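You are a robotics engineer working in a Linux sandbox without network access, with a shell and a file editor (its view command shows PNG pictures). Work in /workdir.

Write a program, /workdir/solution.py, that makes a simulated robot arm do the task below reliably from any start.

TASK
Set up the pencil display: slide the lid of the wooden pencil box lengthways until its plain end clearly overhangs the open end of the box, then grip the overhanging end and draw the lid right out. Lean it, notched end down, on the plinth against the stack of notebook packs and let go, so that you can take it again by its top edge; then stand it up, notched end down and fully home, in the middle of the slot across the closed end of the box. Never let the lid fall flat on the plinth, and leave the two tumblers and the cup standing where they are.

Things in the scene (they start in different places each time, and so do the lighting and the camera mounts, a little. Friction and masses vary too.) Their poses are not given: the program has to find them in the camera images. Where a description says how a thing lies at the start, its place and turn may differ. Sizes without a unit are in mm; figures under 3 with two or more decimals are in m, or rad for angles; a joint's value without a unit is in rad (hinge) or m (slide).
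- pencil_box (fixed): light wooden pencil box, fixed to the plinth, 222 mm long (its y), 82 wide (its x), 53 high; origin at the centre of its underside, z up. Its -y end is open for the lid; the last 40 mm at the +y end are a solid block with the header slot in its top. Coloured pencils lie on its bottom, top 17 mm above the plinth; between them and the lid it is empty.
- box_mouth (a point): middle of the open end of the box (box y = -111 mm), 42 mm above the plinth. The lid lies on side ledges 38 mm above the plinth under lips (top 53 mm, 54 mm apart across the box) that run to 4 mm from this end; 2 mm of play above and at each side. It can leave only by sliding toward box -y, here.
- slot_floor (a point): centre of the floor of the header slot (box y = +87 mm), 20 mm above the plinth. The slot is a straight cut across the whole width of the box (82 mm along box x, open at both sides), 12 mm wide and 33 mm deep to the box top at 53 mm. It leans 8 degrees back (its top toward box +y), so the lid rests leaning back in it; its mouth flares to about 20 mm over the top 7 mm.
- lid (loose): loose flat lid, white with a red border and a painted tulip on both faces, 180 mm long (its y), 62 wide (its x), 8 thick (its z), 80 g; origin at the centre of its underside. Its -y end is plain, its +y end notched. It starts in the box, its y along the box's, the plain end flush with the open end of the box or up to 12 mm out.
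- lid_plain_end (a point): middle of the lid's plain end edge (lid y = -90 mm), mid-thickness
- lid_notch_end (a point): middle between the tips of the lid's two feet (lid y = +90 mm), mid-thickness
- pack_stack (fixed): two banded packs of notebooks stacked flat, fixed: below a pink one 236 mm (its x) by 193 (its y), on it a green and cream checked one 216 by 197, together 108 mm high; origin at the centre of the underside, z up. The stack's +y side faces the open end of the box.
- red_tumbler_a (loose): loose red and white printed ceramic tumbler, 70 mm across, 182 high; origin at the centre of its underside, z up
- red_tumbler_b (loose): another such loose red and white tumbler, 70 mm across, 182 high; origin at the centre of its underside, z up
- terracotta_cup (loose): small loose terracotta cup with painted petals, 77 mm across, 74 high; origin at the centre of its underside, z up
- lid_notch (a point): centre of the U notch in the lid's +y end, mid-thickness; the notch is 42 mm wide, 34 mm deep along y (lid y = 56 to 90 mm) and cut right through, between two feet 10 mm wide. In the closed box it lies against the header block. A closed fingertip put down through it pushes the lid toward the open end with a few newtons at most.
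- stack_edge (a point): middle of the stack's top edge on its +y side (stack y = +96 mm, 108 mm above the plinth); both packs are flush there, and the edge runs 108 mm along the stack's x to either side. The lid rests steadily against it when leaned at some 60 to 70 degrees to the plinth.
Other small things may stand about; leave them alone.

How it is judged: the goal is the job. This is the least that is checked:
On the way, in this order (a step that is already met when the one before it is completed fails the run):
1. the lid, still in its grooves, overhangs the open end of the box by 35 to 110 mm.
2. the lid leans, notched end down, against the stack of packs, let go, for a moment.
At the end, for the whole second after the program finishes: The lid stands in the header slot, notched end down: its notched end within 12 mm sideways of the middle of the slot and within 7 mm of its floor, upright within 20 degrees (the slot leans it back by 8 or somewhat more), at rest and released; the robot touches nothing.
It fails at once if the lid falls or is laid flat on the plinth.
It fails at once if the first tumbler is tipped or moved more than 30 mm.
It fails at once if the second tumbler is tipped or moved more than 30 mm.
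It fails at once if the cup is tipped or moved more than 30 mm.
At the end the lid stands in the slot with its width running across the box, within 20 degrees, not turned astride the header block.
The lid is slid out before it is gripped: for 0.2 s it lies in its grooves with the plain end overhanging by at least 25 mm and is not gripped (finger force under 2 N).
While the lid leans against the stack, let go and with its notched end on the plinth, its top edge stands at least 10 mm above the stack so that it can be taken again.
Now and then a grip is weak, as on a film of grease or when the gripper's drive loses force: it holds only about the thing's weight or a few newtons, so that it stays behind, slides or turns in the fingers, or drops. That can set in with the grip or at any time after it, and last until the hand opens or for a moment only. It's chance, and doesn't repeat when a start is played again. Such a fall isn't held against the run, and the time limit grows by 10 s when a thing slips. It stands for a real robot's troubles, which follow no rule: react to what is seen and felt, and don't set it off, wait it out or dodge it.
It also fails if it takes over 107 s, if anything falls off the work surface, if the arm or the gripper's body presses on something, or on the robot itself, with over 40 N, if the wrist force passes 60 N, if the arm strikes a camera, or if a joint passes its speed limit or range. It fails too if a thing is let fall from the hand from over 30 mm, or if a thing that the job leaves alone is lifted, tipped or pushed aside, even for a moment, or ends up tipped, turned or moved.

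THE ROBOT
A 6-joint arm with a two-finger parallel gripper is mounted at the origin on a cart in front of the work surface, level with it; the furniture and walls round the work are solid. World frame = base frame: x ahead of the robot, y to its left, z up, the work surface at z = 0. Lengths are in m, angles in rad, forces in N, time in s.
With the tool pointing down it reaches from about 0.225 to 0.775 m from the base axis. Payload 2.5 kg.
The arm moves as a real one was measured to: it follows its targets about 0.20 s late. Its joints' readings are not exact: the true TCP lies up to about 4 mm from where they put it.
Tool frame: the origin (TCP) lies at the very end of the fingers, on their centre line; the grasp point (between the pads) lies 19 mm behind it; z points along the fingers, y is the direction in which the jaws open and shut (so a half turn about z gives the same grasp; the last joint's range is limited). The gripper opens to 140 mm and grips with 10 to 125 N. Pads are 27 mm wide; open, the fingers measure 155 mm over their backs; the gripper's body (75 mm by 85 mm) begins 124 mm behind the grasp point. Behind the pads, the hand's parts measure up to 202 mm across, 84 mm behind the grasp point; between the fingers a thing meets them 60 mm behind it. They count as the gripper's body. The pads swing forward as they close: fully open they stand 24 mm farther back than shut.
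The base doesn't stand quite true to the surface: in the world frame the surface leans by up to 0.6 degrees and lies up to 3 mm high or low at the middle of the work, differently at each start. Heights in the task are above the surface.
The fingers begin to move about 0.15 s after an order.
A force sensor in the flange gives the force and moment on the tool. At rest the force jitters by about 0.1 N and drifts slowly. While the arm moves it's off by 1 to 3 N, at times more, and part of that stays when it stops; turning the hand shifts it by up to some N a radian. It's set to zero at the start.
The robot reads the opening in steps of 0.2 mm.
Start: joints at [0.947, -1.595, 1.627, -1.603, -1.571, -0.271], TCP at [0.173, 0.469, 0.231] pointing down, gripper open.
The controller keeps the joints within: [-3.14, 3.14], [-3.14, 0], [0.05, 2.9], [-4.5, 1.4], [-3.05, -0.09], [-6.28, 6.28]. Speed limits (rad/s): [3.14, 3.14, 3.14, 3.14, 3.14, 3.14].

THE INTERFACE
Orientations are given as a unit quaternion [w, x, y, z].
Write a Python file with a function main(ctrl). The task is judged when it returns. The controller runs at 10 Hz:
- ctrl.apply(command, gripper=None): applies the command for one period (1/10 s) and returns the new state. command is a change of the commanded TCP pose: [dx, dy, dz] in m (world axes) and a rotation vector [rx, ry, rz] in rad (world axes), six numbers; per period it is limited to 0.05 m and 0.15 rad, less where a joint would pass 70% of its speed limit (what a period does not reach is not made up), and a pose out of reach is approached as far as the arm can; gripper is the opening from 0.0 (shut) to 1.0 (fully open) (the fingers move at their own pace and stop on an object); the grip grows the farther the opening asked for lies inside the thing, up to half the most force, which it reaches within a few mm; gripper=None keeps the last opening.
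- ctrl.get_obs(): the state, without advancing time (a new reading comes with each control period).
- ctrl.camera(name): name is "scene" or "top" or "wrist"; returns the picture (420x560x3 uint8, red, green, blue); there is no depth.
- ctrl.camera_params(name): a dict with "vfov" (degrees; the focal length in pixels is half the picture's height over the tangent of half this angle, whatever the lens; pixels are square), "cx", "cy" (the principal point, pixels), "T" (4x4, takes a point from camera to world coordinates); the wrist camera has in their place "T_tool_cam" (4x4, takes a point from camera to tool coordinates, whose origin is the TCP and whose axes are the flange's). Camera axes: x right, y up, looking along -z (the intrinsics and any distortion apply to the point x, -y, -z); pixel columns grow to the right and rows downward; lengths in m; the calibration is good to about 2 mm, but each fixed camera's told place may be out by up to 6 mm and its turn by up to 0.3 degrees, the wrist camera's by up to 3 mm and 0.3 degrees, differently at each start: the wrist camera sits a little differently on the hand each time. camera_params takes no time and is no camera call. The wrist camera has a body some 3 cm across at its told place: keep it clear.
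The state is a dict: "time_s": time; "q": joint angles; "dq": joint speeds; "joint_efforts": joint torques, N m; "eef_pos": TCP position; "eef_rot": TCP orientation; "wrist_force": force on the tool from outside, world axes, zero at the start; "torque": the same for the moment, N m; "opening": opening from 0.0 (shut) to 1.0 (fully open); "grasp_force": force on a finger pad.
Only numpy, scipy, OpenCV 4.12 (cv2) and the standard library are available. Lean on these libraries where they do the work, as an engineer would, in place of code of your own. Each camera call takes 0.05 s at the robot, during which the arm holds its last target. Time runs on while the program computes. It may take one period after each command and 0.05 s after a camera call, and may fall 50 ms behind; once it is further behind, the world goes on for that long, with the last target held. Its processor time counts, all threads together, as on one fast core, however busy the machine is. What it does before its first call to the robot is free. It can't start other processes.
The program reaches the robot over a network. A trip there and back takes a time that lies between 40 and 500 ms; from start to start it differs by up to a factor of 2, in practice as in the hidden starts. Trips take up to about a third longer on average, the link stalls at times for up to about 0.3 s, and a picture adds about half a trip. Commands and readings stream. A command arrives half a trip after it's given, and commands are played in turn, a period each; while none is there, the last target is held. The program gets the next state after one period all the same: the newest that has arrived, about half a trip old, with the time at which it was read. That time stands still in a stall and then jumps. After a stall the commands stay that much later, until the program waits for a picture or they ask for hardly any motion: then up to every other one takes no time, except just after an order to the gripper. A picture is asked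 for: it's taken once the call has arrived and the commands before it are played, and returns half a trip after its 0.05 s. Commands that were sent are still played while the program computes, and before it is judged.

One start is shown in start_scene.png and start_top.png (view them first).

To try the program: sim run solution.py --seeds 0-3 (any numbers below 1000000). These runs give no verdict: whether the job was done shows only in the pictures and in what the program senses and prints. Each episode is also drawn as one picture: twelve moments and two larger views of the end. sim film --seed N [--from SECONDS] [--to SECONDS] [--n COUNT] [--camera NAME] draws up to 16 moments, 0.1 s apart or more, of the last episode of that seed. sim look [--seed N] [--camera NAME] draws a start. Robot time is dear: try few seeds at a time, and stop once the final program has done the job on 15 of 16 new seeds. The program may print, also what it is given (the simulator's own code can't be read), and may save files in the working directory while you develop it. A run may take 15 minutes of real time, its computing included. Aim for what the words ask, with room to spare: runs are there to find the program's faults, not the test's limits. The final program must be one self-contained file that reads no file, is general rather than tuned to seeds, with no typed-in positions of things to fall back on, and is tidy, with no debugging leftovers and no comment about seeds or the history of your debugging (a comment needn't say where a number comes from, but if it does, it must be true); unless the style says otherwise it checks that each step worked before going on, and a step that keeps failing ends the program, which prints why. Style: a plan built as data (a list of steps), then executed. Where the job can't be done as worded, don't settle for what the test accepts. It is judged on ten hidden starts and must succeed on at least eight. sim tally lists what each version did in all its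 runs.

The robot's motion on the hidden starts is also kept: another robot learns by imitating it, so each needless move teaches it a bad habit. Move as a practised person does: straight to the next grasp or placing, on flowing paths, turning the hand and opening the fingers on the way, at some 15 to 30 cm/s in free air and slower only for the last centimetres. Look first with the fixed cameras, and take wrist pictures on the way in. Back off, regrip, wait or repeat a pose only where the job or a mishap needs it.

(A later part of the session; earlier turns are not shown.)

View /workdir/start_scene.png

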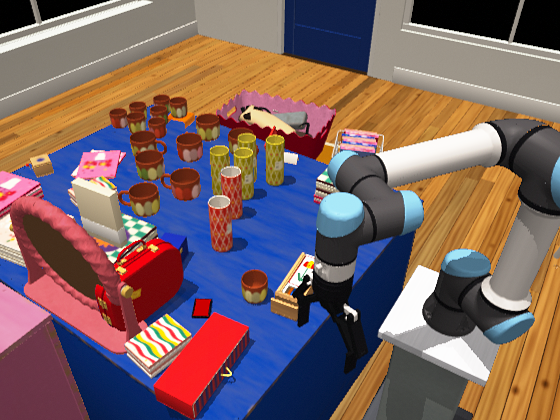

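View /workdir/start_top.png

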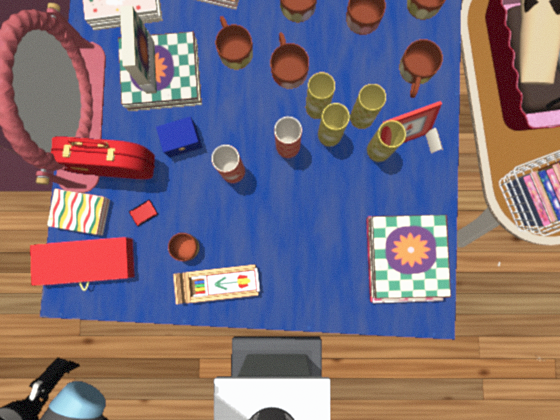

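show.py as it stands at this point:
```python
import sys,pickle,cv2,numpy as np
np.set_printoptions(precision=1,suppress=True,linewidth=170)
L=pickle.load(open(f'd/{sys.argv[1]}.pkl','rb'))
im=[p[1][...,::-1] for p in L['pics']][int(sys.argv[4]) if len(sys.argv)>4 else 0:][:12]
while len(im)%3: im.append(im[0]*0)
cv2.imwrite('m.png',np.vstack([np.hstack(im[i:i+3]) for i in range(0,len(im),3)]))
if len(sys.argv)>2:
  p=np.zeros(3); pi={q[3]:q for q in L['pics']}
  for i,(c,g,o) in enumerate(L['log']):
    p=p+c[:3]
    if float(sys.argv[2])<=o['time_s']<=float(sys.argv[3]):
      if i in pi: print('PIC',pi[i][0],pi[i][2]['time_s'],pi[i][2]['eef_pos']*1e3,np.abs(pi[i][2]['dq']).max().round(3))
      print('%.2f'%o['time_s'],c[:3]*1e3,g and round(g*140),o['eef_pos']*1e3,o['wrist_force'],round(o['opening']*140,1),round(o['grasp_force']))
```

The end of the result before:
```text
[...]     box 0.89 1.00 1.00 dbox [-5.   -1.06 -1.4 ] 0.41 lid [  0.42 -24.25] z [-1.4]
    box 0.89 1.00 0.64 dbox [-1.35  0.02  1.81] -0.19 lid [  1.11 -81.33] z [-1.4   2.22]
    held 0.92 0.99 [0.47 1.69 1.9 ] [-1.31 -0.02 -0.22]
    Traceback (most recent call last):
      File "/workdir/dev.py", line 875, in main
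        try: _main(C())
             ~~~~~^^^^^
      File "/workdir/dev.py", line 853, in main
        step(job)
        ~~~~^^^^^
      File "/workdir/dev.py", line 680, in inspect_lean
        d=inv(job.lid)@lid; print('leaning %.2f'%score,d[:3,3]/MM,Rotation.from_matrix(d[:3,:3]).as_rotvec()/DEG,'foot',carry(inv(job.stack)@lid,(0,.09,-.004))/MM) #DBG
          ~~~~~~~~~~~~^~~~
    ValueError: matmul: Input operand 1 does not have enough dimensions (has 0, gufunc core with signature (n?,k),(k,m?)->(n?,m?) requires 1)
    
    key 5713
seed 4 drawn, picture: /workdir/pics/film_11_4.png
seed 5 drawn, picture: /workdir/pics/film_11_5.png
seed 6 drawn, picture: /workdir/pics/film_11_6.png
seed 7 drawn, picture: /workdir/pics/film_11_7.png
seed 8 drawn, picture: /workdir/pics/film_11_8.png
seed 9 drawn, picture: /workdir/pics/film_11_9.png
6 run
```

```bash
cd /workdir; python3 show.py 6888 21.5 24.5; echo; python3 show.py 1932 21.5 23.5; echo;python3 show.py 2182 22 24; echo;  python3 show.py 5713 11 16; cp m.png m2.png; echo; python3 show.py 3627 15.5 23
```

View /workdir/m.png

View /workdir/m2.png

```text
21.55 [-0.1 -0.6 -4.3] None [560.7 257.3 194.1] [ 4.1 -0.8 -0.6] 7.6 13
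21.63 [-0.  -0.5 -3.5] None [560.7 256.7 190. ] [ 4.5 -0.7 -0.6] 7.6 13
21.77 [-0.  -0.4 -2.6] None [560.6 255.8 183.5] [ 4.2 -0.8 -0.3] 7.6 13
21.87 [-0.  -0.2 -1.7] None [560.5 255.3 179.2] [ 4.6 -0.5 -1. ] 7.6 13
21.94 [-0.  -0.2 -1.2] None [560.5 254.8 176.3] [ 4.6 -0.9 -0.8] 7.6 13
22.03 [-0.  -0.1 -0.8] None [560.5 254.5 173.5] [ 4.1 -0.9 -0.5] 7.6 13
22.15 [-0.  -0.1 -0.5] None [561.1 254.3 172. ] [ 2.7  2.  19.5] 7.6 15
22.27 [-0.  -0.  -0.1] None [561.4 254.3 171.4] [ 2.4  2.2 23.8] 7.6 15
22.36 [0. 0. 0.] None [561.5 254.2 170.6] [ 2.8  2.2 23.9] 7.6 15
22.47 [0. 0. 0.] None [561.5 254.  169.9] [ 3.1  2.1 24.2] 7.6 16
22.56 [0. 0. 0.] 50 [561.5 254.  169.6] [ 2.9  2.3 25.7] 7.6 16
22.66 [0. 0. 0.] None [561.6 254.1 169.7] [ 2.4  2.1 26.1] 7.6 16
22.76 [0. 0. 0.] None [561.6 254.  169.6] [ 2.5  2.  26.5] 7.6 16
22.87 [0.1 0.6 4.5] None [560.4 253.6 167.3] [ 4.3 -0.7 -0.6] 29.9 0
22.97 [-0.  -0.2 -1.4] None [560.4 253.5 167. ] [ 4.3 -0.5 -0.4] 49.7 0
23.02 [-0.  -0.2 -1.4] None [560.3 253.6 167.1] [ 4.5 -0.6 -0.8] 49.9 0
23.16 [-0.  -0.2 -1.4] None [560.5 253.9 169.4] [ 4.  -0.6 -0.5] 49.9 0
23.26 [0. 0. 0.] 40 [560.5 253.9 169.8] [ 4.1 -0.5 -0.4] 49.9 0
23.37 [0. 0. 0.] None [560.5 253.8 169.2] [ 4.  -0.7 -0.1] 49.9 0
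23.46 [0. 0. 0.] None [560.4 253.7 168.3] [ 4.1 -0.5 -0.1] 49.9 0
23.56 [0.  0.4 3. ] None [560.4 253.6 167.7] [ 4.1 -0.5 -0.4] 41.2 0
23.66 [0.1 0.8 5.9] None [560.4 253.6 167.4] [ 4.3 -0.6 -0.4] 40.0 0
23.76 [0.1 1.2 8.9] None [560.3 253.6 167.4] [ 4.1 -0.8 -0.7] 40.0 0
23.86 [ 0.1  1.4 14.4] None [560.3 253.8 168.9] [ 3.9 -0.6 -0.9] 40.0 0
23.97 [ 0.1  1.  15.2] None [560.4 254.4 173.1] [ 3.8 -0.7 -0.8] 40.0 0
24.07 [ 0.   0.6 12.2] 86 [560.5 255.3 180. ] [ 4.1 -0.9 -1.4] 40.0 0
24.16 [0.  0.1 9.3] None [560.7 256.4 189.6] [ 4.  -1.2 -1.2] 40.0 0
24.25 [0.  0.  3.8] None [560.9 257.4 201.6] [ 4.4 -0.  -0.5] 40.0 0

21.51 [-0.1 -0.7 -5. ] None [601.3 338.6 204.8] [ 0.2  6.6 -0.9] 7.6 13
21.61 [-0.1 -0.6 -4.3] None [601.2 338.  199.6] [ 0.5  5.9 -0.9] 7.6 13
21.70 [-0.1 -0.5 -3.5] None [601.1 337.4 194.9] [ 0.6  5.8 -0.7] 7.6 13
21.82 [-0.1 -0.4 -2.6] None [600.9 336.5 188.7] [ 0.7  6.1 -0.9] 7.6 13
21.93 [-0.  -0.2 -1.7] None [600.8 335.9 184.2] [ 0.3  6.1 -0.6] 7.6 13
22.02 [-0.  -0.2 -1.2] None [600.7 335.4 180.6] [ 1.3  6.9 -0.8] 7.6 13
22.09 [-0.  -0.1 -0.8] None [600.6 335.  178.2] [ 1.   5.9 -1.1] 7.6 13
22.22 [-0.  -0.1 -0.5] None [600.6 334.7 175.2] [ 1.1  6.4 -1.2] 7.6 13
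22.31 [-0.  -0.  -0.1] None [600.6 334.4 173.7] [1.1 6.7 6.1] 7.6 13
22.42 [0. 0. 0.] None [601.1 334.4 173.5] [ 1.8  6.8 12.3] 7.6 14
22.50 [0. 0. 0.] None [601.3 334.2 173.3] [ 2.5  7.1 15.1] 7.6 14
22.61 [0. 0. 0.] 50 [601.4 334.3 173.2] [ 2.   7.1 17.2] 7.6 14
22.73 [0. 0. 0.] None [601.4 334.3 173.2] [ 2.1  7.2 17.5] 7.6 14
22.82 [0. 0. 0.] None [601.5 334.3 173.2] [ 1.9  7.2 18.1] 7.6 14
22.92 [0.1 0.6 4.5] None [600.6 334.1 171.7] [ 1.   6.1 -1. ] 21.5 0
23.02 [0.2 1.2 8.9] None [600.5 334.1 171. ] [ 0.7  6.2 -0. ] 46.6 0
23.12 [ 0.3  1.9 13.4] None [600.4 334.2 171.3] [ 0.8  6.3 -0.8] 49.9 0
23.18 [ 0.4  2.5 17.8] None [600.4 334.3 172.5] [ 0.6  6.2 -1. ] 49.9 0
23.32 [ 0.3  2.  14.1] None [600.6 335.3 179.7] [ 1.   5.9 -1.3] 49.9 0
23.42 [0.2 1.3 9.7] None [601.  336.7 189.8] [ 0.6  6.3 -1.4] 49.9 0

22.08 [ 0.1 -0.6 -4.3] None [542.2 275.5 195.1] [-2.8  7.2 -1.2] 7.6 12
22.19 [ 0.  -0.5 -3.5] None [542.3 274.8 189.6] [-3.   6.9 -0.7] 7.6 12
22.27 [ 0.  -0.4 -2.6] None [542.3 274.3 185.5] [-2.8  7.4 -1. ] 7.6 12
22.38 [ 0.  -0.2 -1.7] None [542.4 273.6 180.6] [-2.8  7.  -1. ] 7.6 12
22.48 [ 0.  -0.2 -1.2] None [542.4 273.1 177. ] [-2.7  7.2 -1.1] 7.6 12
22.59 [ 0.  -0.1 -0.8] None [542.5 272.6 173.5] [-2.6  7.1 -1. ] 7.6 12
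22.68 [ 0.  -0.1 -0.5] None [542.4 272.3 171.4] [-3.1  7.2 -1. ] 7.6 12
22.78 [ 0.  -0.  -0.1] None [543.  272.2 170.8] [-5.2  8.2 15.3] 7.6 14
22.88 [0. 0. 0.] None [543.3 272.2 170.5] [-6.   8.9 20. ] 7.6 14
22.98 [0. 0. 0.] None [543.4 272.1 170. ] [-5.4  9.1 20.7] 7.6 15
23.08 [0. 0. 0.] 50 [543.4 272.1 169.7] [-5.6  9.  21.4] 7.6 15
23.18 [0. 0. 0.] None [543.5 272.1 169.6] [-5.9  9.2 22.5] 7.6 15
23.27 [0. 0. 0.] None [543.5 272.1 169.6] [-6.1  9.1 23.1] 7.6 15
23.36 [-0.1  0.6  4.5] None [543.1 272.  169. ] [-3.   6.9 -0.7] 13.5 0
23.48 [-0.1  1.2  8.9] None [542.5 271.7 167.3] [-2.7  6.9 -0.1] 44.4 0
23.57 [-0.2  1.9 13.4] None [542.5 271.8 167.4] [-3.   6.9 -0.4] 49.9 0
23.68 [-0.3  2.5 17.8] None [542.4 272.1 170. ] [-3.1  7.2 -0.9] 49.9 0
23.79 [-0.2  2.  14.1] None [542.4 273.  176.7] [-2.   7.6 -1. ] 49.9 0
23.88 [-0.1  1.3  9.7] None [542.3 274.4 186.1] [-2.7  6.9 -1.5] 49.9 0
23.98 [-0.1  0.7  5.2] None [542.4 276.4 200. ] [-3.   6.8 -0.6] 49.9 0

PIC wrist 11.025 [ 580.3 -205.2  161.1] 0.035
11.20 [ 0.3 -2.7 -1.3] None [ 580.3 -205.5  161.4] [ 0.2  1.8 -1.8] 59.3 63
11.28 [ 0.5 -5.4 -2.7] None [ 580.3 -205.5  161.4] [ 0.   2.2 -1.7] 59.3 63
11.40 [ 0.8 -8.  -4. ] None [ 580.4 -206.4  161.1] [-0.1  2.2 -1.6] 59.3 63
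11.47 [ 0.9 -9.6 -4.9] None [ 580.6 -208.   160.3] [-0.4  1.9 -1.4] 59.3 63
11.58 [ 0.7 -6.9 -4. ] None [ 581.1 -212.6  158. ] [ 0.   2.3 -1.1] 59.3 63
11.68 [ 0.4 -4.2 -3. ] None [ 581.7 -218.7  154.9] [-0.9  2.3 -1.9] 59.3 63
11.80 [ 0.2 -1.6 -2.1] 61 [ 582.5 -227.4  150.3] [-0.2  2.7 -1.5] 59.3 63
11.89 [ 0.   0.  -1.5] None [ 583.1 -233.8  146.8] [ 0.   1.6 -1.1] 59.3 63
11.98 [ 0.   0.  -1.2] None [ 583.5 -238.6  143.7] [ 0.3  1.9 -1.5] 59.3 63
12.10 [ 0.   0.  -0.8] None [ 583.7 -242.1  140.8] [-0.2  1.9 -1.4] 61.5 12
12.12 [ 0.   0.  -0.5] None [ 583.8 -242.3  140.4] [-0.2  2.4 -1.9] 61.5 12
12.28 [ 0.   0.  -0.1] None [ 583.9 -243.7  137.7] [ 0.3  1.8 -0.5] 61.5 12
12.38 [0. 0. 0.] None [ 584.  -244.2  137.2] [-0.1  1.   3.2] 61.5 12
12.50 [0. 0. 0.] 86 [ 584.1 -244.4  136.9] [-0.   0.3  5.1] 61.5 12
12.60 [0. 0. 0.] None [ 584.2 -244.5  136.8] [ 0.1 -0.   5.7] 61.5 12
12.70 [0. 0. 0.] None [ 584.2 -244.6  136.7] [ 0.1 -0.3  6.3] 61.5 12
12.79 [ 0.  -0.3  4.5] None [ 584.2 -244.2  136.1] [-0.5  2.  -1.1] 69.5 0
12.89 [ 0.1 -0.7  9. ] None [ 584.  -244.   135.5] [-0.2  1.8 -0.3] 86.0 0
12.99 [ 0.1 -1.  13.5] None [ 584.  -244.   135.6] [-0.2  1.7 -0.9] 86.0 0
13.08 [ 0.1 -1.2 15.1] None [ 584. -244.  137.] [-0.2  2.7 -1.4] 86.0 0
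13.19 [ 0.1 -0.8 10.6] None [ 584.2 -244.5  142.2] [-1.   1.8 -1.2] 86.0 0
13.30 [ 0.  -0.5  6.1] None [ 584.9 -245.7  152.1] [-0.2  2.1 -0.8] 86.0 0
13.39 [ 0.  -0.1  1.6] None [ 585.4 -247.   163.3] [-0.4  1.4 -0.6] 86.0 0
13.48 [0. 0. 0.] None [ 585.5 -248.2  174.7] [-0.2  2.3 -0.4] 86.0 0
13.57 [0. 0. 0.] None [ 585.3 -248.8  184.1] [-0.1  1.6 -0.3] 86.0 0

15.54 [0.2 0.5 0.1] None [ 607.8 -334.1  198.6] [ 1.9 -1.8  0. ] 40.0 0
15.64 [0.2 0.5 0.1] None [ 608.  -333.6  198.7] [ 2.2 -1.7  0.4] 40.0 0
15.74 [ 0.3  1.3 -2.2] None [ 608.1 -333.1  198.7] [ 3.  -2.4  0.6] 40.0 0
15.84 [ 0.4  2.2 -4.5] None [ 608.2 -332.7  198.8] [ 3.1 -3.4  0.2] 40.0 0
15.94 [ 0.5  3.  -6.8] None [ 608.4 -332.2  198.9] [ 2.4 -3.8  0.7] 40.0 0
16.04 [ 0.6  3.9 -9.1] None [ 608.6 -331.6  198.4] [ 2.6 -4.3  1.2] 40.0 0
16.14 [ 0.6  3.7 -8.7] None [ 608.8 -330.5  196.4] [ 2.8 -5.   0.9] 40.0 0
16.23 [ 0.5  3.2 -7.5] None [ 609.2 -328.8  192.9] [ 3.2 -5.5  1.2] 40.0 0
16.33 [ 0.4  2.7 -6.3] None [ 609.7 -326.1  186.9] [ 2.9 -5.5  0.1] 40.0 0
16.44 [ 0.3  1.7 -4. ] None [ 610.4 -322.5  178.7] [ 3.3 -4.8  0.8] 40.0 0
16.53 [ 0.1  0.9 -2.2] None [ 610.9 -319.3  171.4] [ 2.9 -5.5  0.8] 40.0 0
16.64 [ 0.1  0.5 -1.1] None [ 611.4 -315.7  163.3] [ 3.6 -5.7  0.4] 40.0 0
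16.73 [0. 0. 0.] None [ 611.8 -313.3  157.6] [ 3.4 -5.3 -0.1] 40.0 0
16.84 [0. 0. 0.] 0.0 [ 612.  -311.1  152.7] [ 3.1 -5.   0.2] 40.0 0
16.93 [0. 0. 0.] None [ 612.2 -310.   150.2] [ 3.3 -5.1  0.4] 40.0 0
17.04 [0. 0. 0.] None [ 612.3 -309.2  148.3] [ 3.  -5.3  0. ] 39.0 0
17.05 [0. 0. 0.] None [ 612.3 -309.2  148.2] [ 3.1 -5.1  0.2] 37.6 0
17.23 [0. 0. 0.] None [ 612.4 -308.9  147.4] [ 3.1 -5.6 -0.5] 5.4 64
17.33 [0.1 0.8 2.9] None [ 612.4 -308.8  147.2] [ 3.1 -4.9 -0.7] 5.4 64
17.43 [0.2 1.5 5.8] None [ 612.3 -308.8  147.2] [ 3.2 -4.7 -0.6] 6.0 55
17.54 [0.4 4.7 8.3] None [ 612.4 -308.8  147.2] [ 3.1 -5.  -0.7] 6.8 29
17.63 [ 0.7 11.1 10.1] None [ 612.4 -308.6  148. ] [ 2.9 -5.  -1.2] 7.0 29
17.74 [ 1.  16.9  9. ] None [ 612.5 -307.7  151.2] [ 2.8 -5.6 -1. ] 7.0 29
17.84 [ 1.2 22.6  7.9] None [ 612.7 -305.4  156.7] [ 2.8 -5.8 -1.3] 7.0 29
17.94 [ 1.3 26.   7.3] None [ 613.2 -299.5  164.3] [ 2.8 -6.5 -1.5] 7.0 29
18.04 [ 1.3 26.   7.3] None [ 614.1 -288.7  173.1] [ 3.4 -6.4 -0.8] 7.0 29
18.14 [ 1.3 26.   7.3] None [ 615.2 -272.4  181.8] [ 3.6 -6.7 -0.6] 7.0 29
18.24 [ 1.3 26.   7.3] None [ 616.5 -251.2  189.9] [ 2.4 -6.3 -1.6] 7.0 29
18.32 [ 1.3 26.1  6.1] None [ 617.7 -231.1  196.3] [ 2.5 -5.6 -1.3] 7.0 29
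18.44 [ 1.3 26.4  4.2] None [ 619.3 -201.6  205. ] [ 3.4 -5.7 -0.7] 7.0 29
18.54 [ 1.3 26.6  2.2] None [ 620.6 -175.9  212.3] [ 2.8 -5.  -1.1] 7.0 29
18.64 [ 1.4 26.9  0.3] None [ 621.9 -150.   219.1] [ 3.1 -5.7 -0.4] 7.0 29
18.73 [ 1.4 27.  -0.4] None [ 623.1 -126.1  224.4] [ 3.6 -5.6  0.1] 7.0 29
18.83 [ 1.4 27.  -0.4] None [624.5 -99.7 228.7] [ 2.7 -4.7 -0.1] 7.0 29
18.93 [ 1.4 27.  -0.4] None [625.8 -73.2 231.2] [ 2.4 -5.7 -0.2] 7.0 29
19.03 [ 1.4 27.  -0.4] None [627.1 -46.5 232.2] [ 2.7 -4.5 -0.1] 7.0 29
19.14 [ 1.4 27.  -0.4] None [628.5 -17.4 232.3] [ 1.9 -5.6 -0.8] 7.0 29
19.24 [ 1.4 27.  -0.4] None [629.8   9.5 232. ] [ 2.6 -5.9 -1.4] 7.0 29
19.33 [ 1.4 27.  -0.4] None [631.1  34.1 231.6] [ 2.7 -5.8 -0.9] 7.0 29
19.44 [ 1.2 24.6 -0.4] None [632.6  63.3 231.2] [ 3.3 -6.  -0.1] 7.0 29
19.53 [ 0.9 17.9 -0.3] None [633.9  87.9 230.9] [ 2.8 -5.8 -0.6] 7.0 29
19.63 [ 0.6 11.1 -0.2] None [635.2 114.8 230.5] [ 3.2 -4.9 -0.3] 7.0 29
19.72 [ 0.2  4.4 -0.1] None [636.3 136.7 230.2] [ 3.4 -5.1  0.6] 7.0 29
19.83 [0. 0. 0.] None [637.6 164.4 229.7] [ 3.5 -5.1 -1.3] 7.0 29
19.93 [0. 0. 0.] None [638.3 182.8 229.4] [ 2.8 -4.7 -0.9] 7.0 29
PIC wrist 20.15 [638.9 202.  229. ] 0.075
20.15 [-0.   0.3 -2. ] 7 [638.9 202.  229. ] [ 3.2 -4.7 -0.3] 7.0 29
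20.40 [-0.1  0.6 -3.9] None [639.1 205.1 229. ] [ 2.8 -5.7 -0.5] 7.0 29
20.50 [-0.1  0.7 -5.6] None [639.1 205.3 228.9] [ 2.8 -5.9 -0.3] 7.0 29
20.60 [-0.1  0.5 -6.8] None [639.1 205.5 227.9] [ 2.8 -6.2 -0. ] 7.6 13
20.70 [-0.1  0.  -6.1] None [639.  206.  225.1] [ 2.8 -5.7 -0.3] 7.6 12
20.80 [-0.  -0.4 -5.3] None [639.  206.6 221. ] [ 3.  -5.7 -0.4] 7.6 12
20.90 [-0.  -0.7 -5. ] None [639.  207.1 215.4] [ 2.9 -5.5 -0.3] 7.6 12
21.00 [-0.  -0.7 -5. ] None [638.9 207.4 209.4] [ 2.6 -5.6 -0.3] 7.6 12
21.10 [-0.  -0.7 -5. ] None [638.8 207.2 203.8] [ 3.6 -6.  -0.2] 7.6 12
21.18 [-0.  -0.6 -4.4] None [638.9 206.9 199.4] [ 5.  -2.6 18. ] 7.6 15
21.29 [-0.  -0.5 -3.5] None [639.9 206.6 196.4] [ 3.  -2.8 24.5] 7.6 16
21.40 [-0.  -0.4 -2.6] None [640.  205.8 191.6] [ 3. -3. 28.] 7.6 18
21.50 [0.5 0.8 5.8] None [640.2 205.2 187.4] [ 2.8 -2.6 30.9] 7.6 20
21.59 [0.5 0.8 5.8] None [639.4 204.4 182.4] [ 2.5 -7.3 -0.3] 7.6 16
21.70 [0.5 0.8 5.8] None [638.6 203.7 177.3] [ 2.9 -7.   0.3] 7.6 16
21.80 [0. 0. 0.] None [638.7 203.9 178.2] [ 2.9 -7.  -1.9] 7.6 16
21.90 [0. 0. 0.] None [639.1 204.3 182.1] [ 2.6 -6.7 -1.4] 7.6 16
22.00 [0. 0. 0.] 50 [639.6 205.  186.9] [ 2.7 -6.5 -1.5] 7.6 16
22.08 [0. 0. 0.] None [639.9 205.5 189.4] [ 2.7 -5.  -0.7] 7.6 17
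22.19 [0. 0. 0.] None [640.  205.7 190.8] [ 2.8 -5.4 -0.4] 7.6 17
22.29 [0.  0.6 4.5] None [640.  205.8 191.3] [ 2.9 -5.5  0. ] 17.5 0
22.39 [0.  1.2 8.9] None [640.  205.9 191.5] [ 2.7 -5.7 -0.2] 42.4 0
22.48 [ 0.   1.9 13.4] None [639.9 205.9 191.6] [ 2.6 -5.4 -0.5] 49.9 0
22.60 [ 0.   2.5 17.8] None [639.9 206.3 194.2] [ 2.8 -5.4 -0.9] 49.9 0
22.68 [ 0.   2.  14.1] None [640.  206.8 198.4] [ 3.  -5.1 -1. ] 49.9 0
22.79 [0.  1.3 9.7] None [640.1 208.4 209.4] [ 3.  -5.5 -0.5] 49.9 0
22.90 [0.  0.7 5.2] None [640.3 210.5 224.3] [ 3.1 -5.  -0. ] 49.9 0
23.00 [0.  0.1 0.7] None [640.5 212.5 238.6] [ 3.4 -5.   0.8] 49.9 0
```

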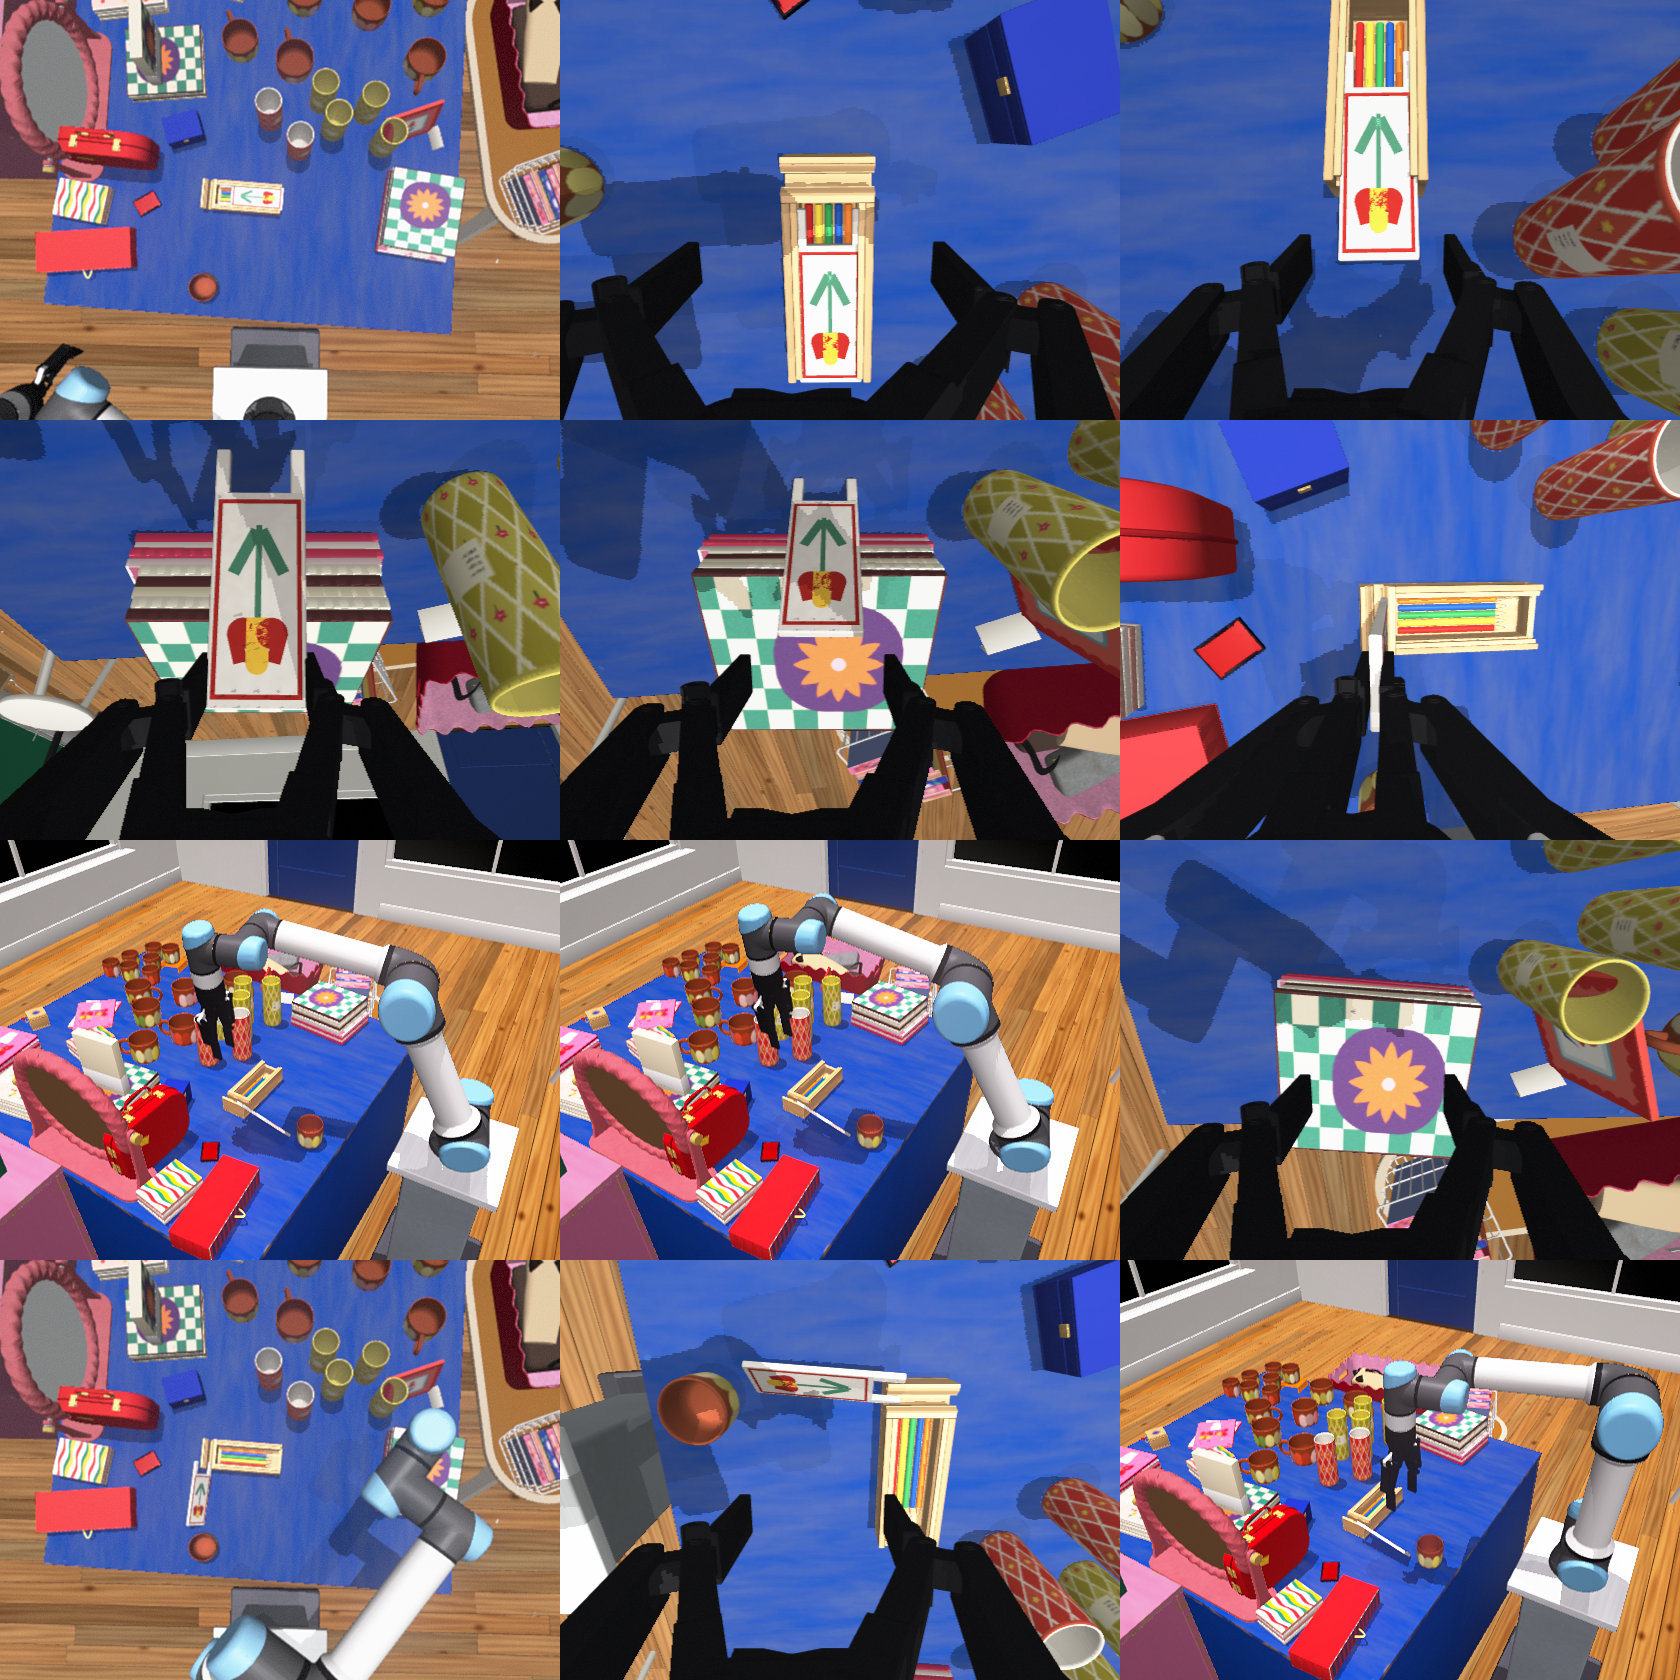

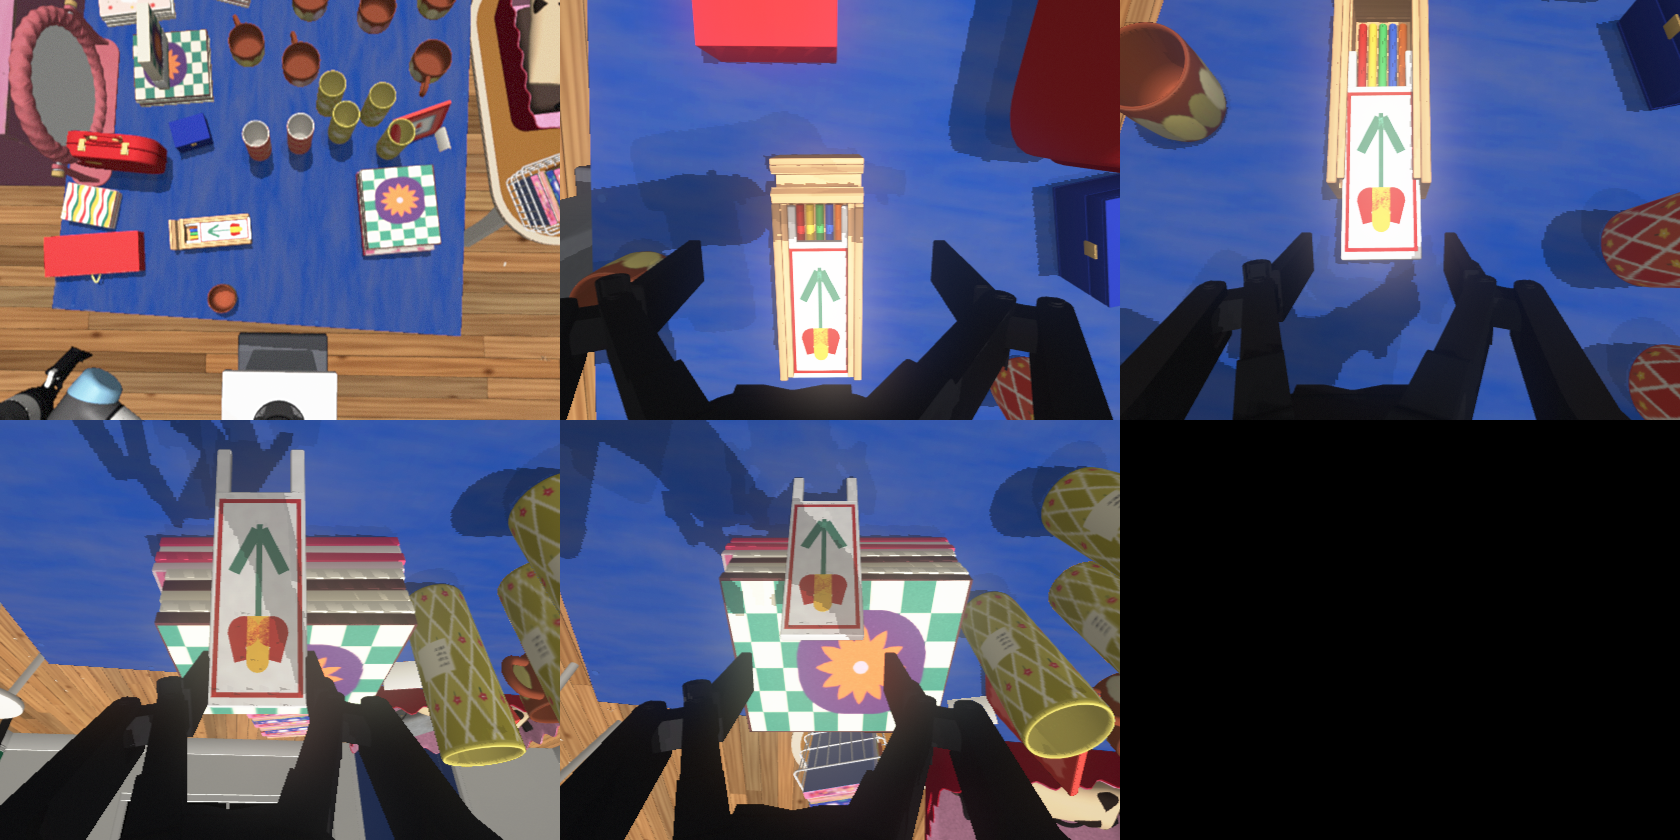

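```bash
cd /workdir; sim film --seed 7 --from 21.8 --to 24.1 --n 12 --camera wrist; cat > t5.py <<'E'
exec(open('an.py').read())
out=[]
B=cuboid((-41,41),(-111,111),(0,53))+cuboid((-41,41),(71,80,103),(53,))
for key in '4042 1932 6888 3627 2182 5713'.split():
    L,V,j=load(key); j.measure_box(V[1]); j.lid=j.lid@shift(y=j.overhang()-.06); j.measure_box(V[2])
    # print dims against outline in the held picture
    v=V[3]; lid,s=locate_lid(v,0)
    r,g,b=cv2.split(v.rgb); v.maps['pale']=np.minimum(np.minimum(r,g),b)/255
    def off(line):
        p,h,n,c=trace(v,lid,line,3); 
        X=np.array([ (lambda ray:(lambda o: o+ray*(.004-o[2])/ray[2])(carry(inv(lid),v.pose[:3,3])))(lid[:3,:3].T@v.pose[:3,:3]@np.r_[(u-v.centre)/v.focal*(1,-1),-1]) for u in h]).reshape(-1,3)
        return np.median(X,0)/MM
    ls=lid_lines(True)
    print(key,'border y',off(ls[0])[1].round(2),off(ls[1])[1].round(2),'x',off(ls[4])[0].round(2),off(ls[6])[0].round(2))
    for sx in (-1,1):
        print('   tip',off(Line(np.r_[sx*23,90,4]*MM,np.r_[sx*29,90,4]*MM,'pale'))[1].round(2),'foot x',off(Line(np.r_[sx*31,70,4]*MM,np.r_[sx*31,88,4]*MM,'pale'))[0].round(2),off(Line(np.r_[sx*21,70,4]*MM,np.r_[sx*21,88,4]*MM,'pale',0,(sx*.03,.08,0)))[0].round(2),end='')
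    print('  notch',off(Line(np.r_[-18,56,4]*MM,np.r_[18,56,4]*MM,'pale'))[1].round(2))
    if len(V)>5:
        v=V[5]; lid=v.tool@inv(shift(y=PINCH_DEPTH - LID_HALF_LENGTH) @ turn(x=-90 * DEG))
        box, quality = fit(v, j.box, box_lines(v, j.box), (4, 4, 0, 0, 0, 0.3), (9, 3, 2))
        out.append(np.vstack([draw(v,[],7)[1080:1800,1600:2000],draw(v,[(box,B),(lid,cuboid((-31,31),(-90,90),(-4,4)))],7)[1080:1800,1600:2000]]))
cv2.imwrite('m.png',np.hstack(out))
E
python3 t5.py | grep -v ^box
```

View /workdir/m.png

```text
picture: /workdir/pics/part_0_7.png
4042 border y -82.95 49.02 x -26.4 26.43
   tip 90.82 foot x -31.07 -20.84   tip 91.01 foot x 31.14 21.13  notch 56.0
1932 border y -82.97 48.96 x -26.39 26.45
   tip 90.8 foot x -31.0 -20.68   tip 90.88 foot x 31.12 21.23  notch 55.86
6888 border y -82.98 49.0 x -26.41 26.42
   tip 90.86 foot x -31.15 -20.75   tip 90.96 foot x 31.18 21.09  notch 55.83
3627 border y -82.96 48.99 x -26.4 26.45
   tip 90.71 foot x -30.97 -20.92   tip 90.89 foot x 31.03 21.22  notch 55.8
2182 border y -82.97 48.99 x -26.42 26.43
   tip 90.72 foot x -30.98 -21.09   tip 91.06 foot x 31.3 21.02  notch 55.9
5713 border y -82.96 49.0 x -26.42 26.47
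   tip 90.88 foot x -31.02 -20.66   tip 90.71 foot x 31.03 21.38  notch 55.82
```

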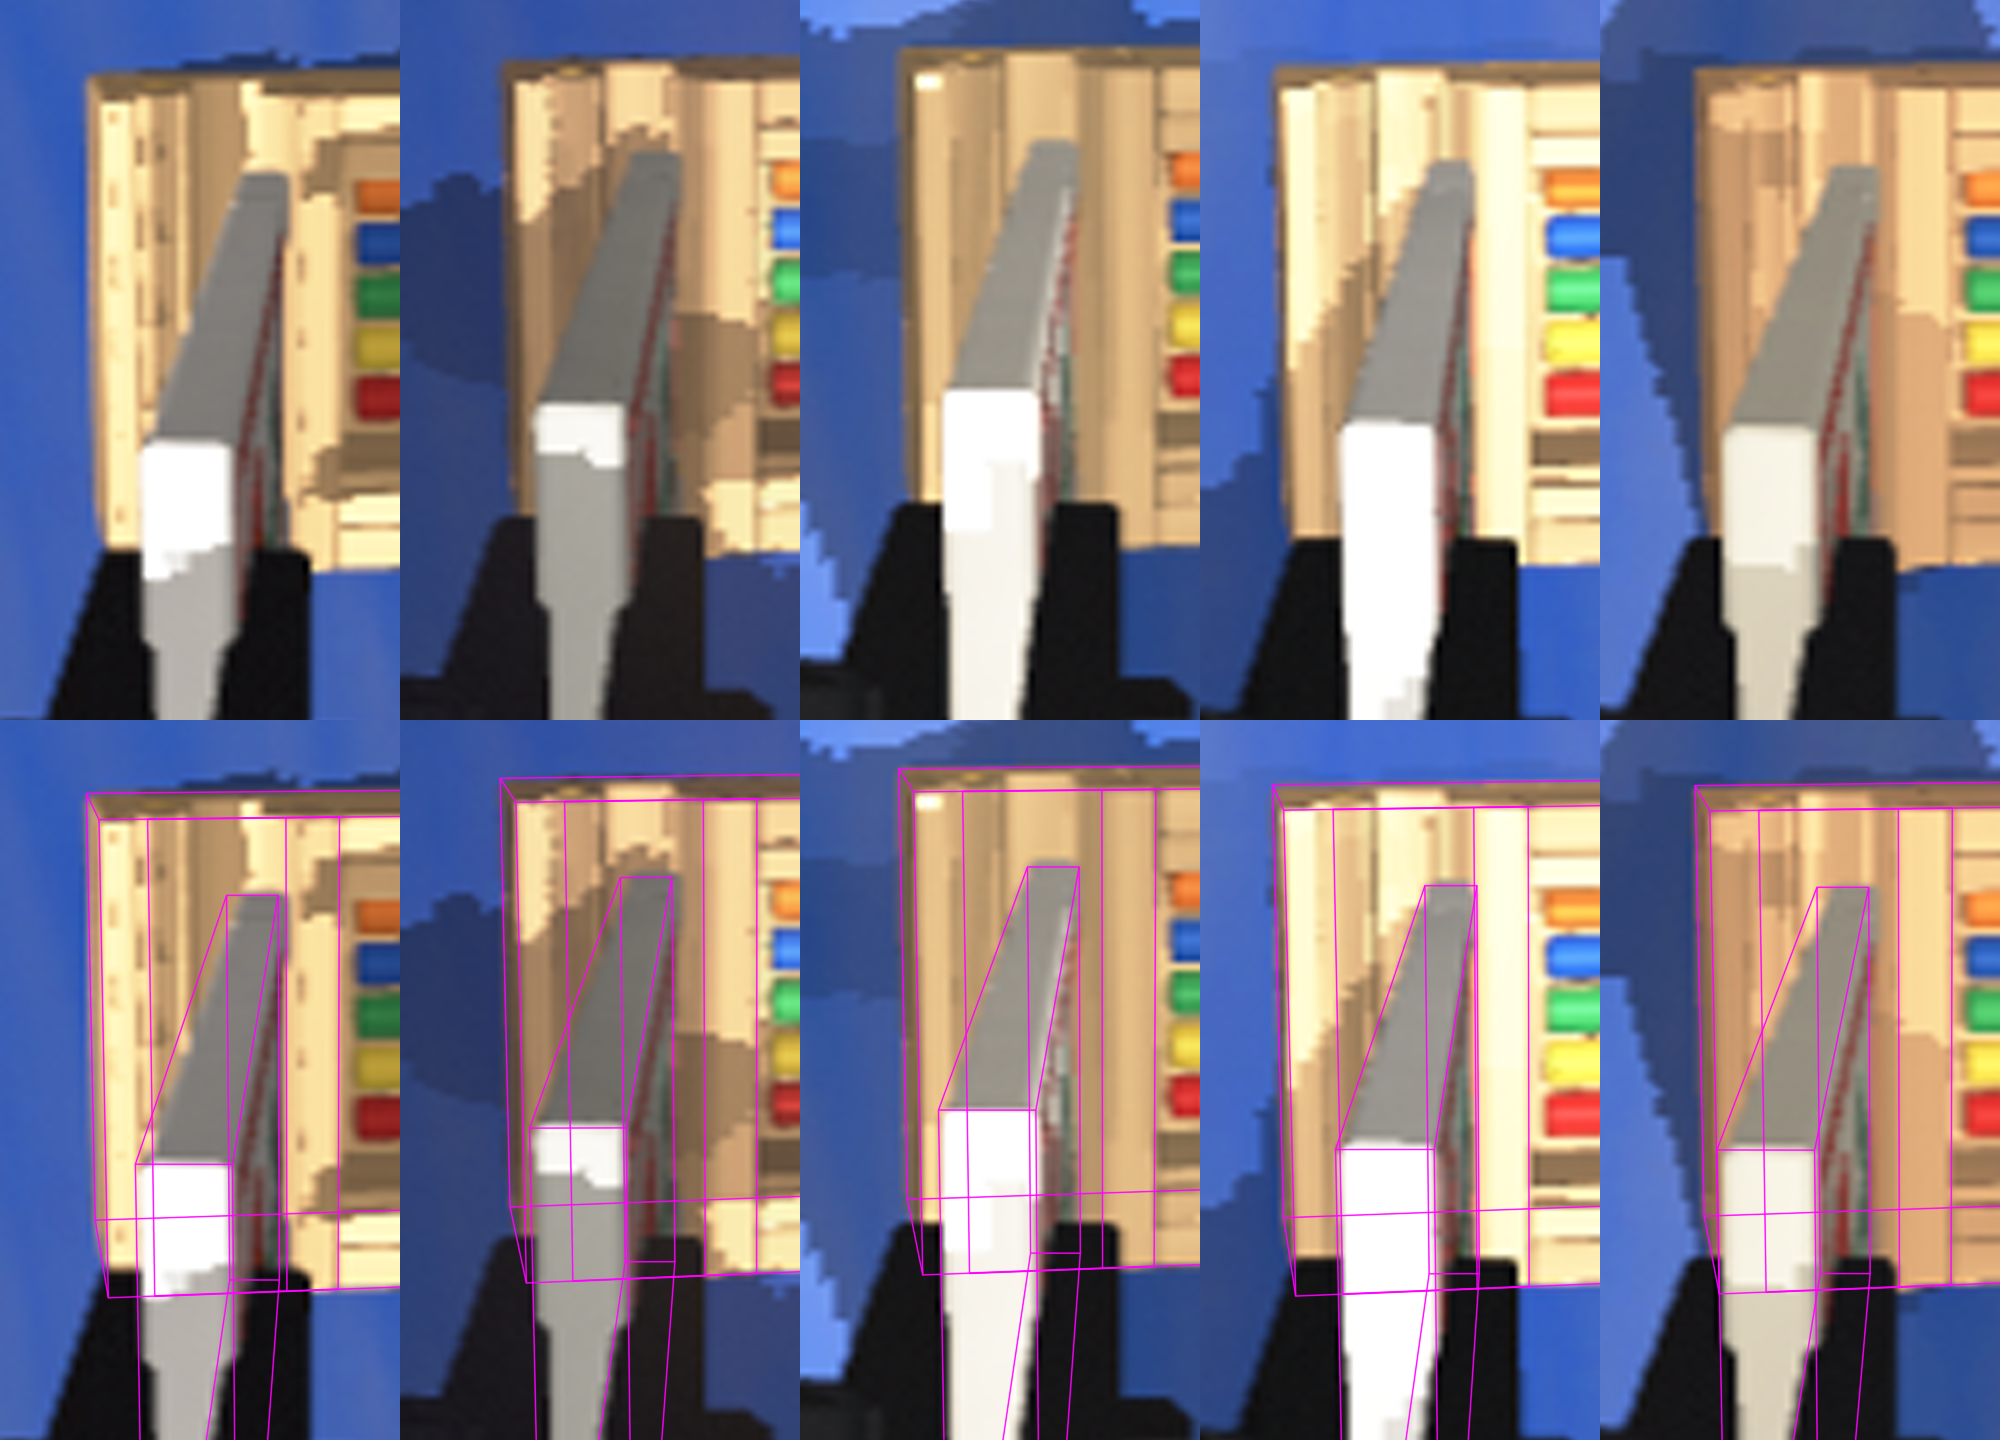

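View /workdir/pics/part_0_7.png

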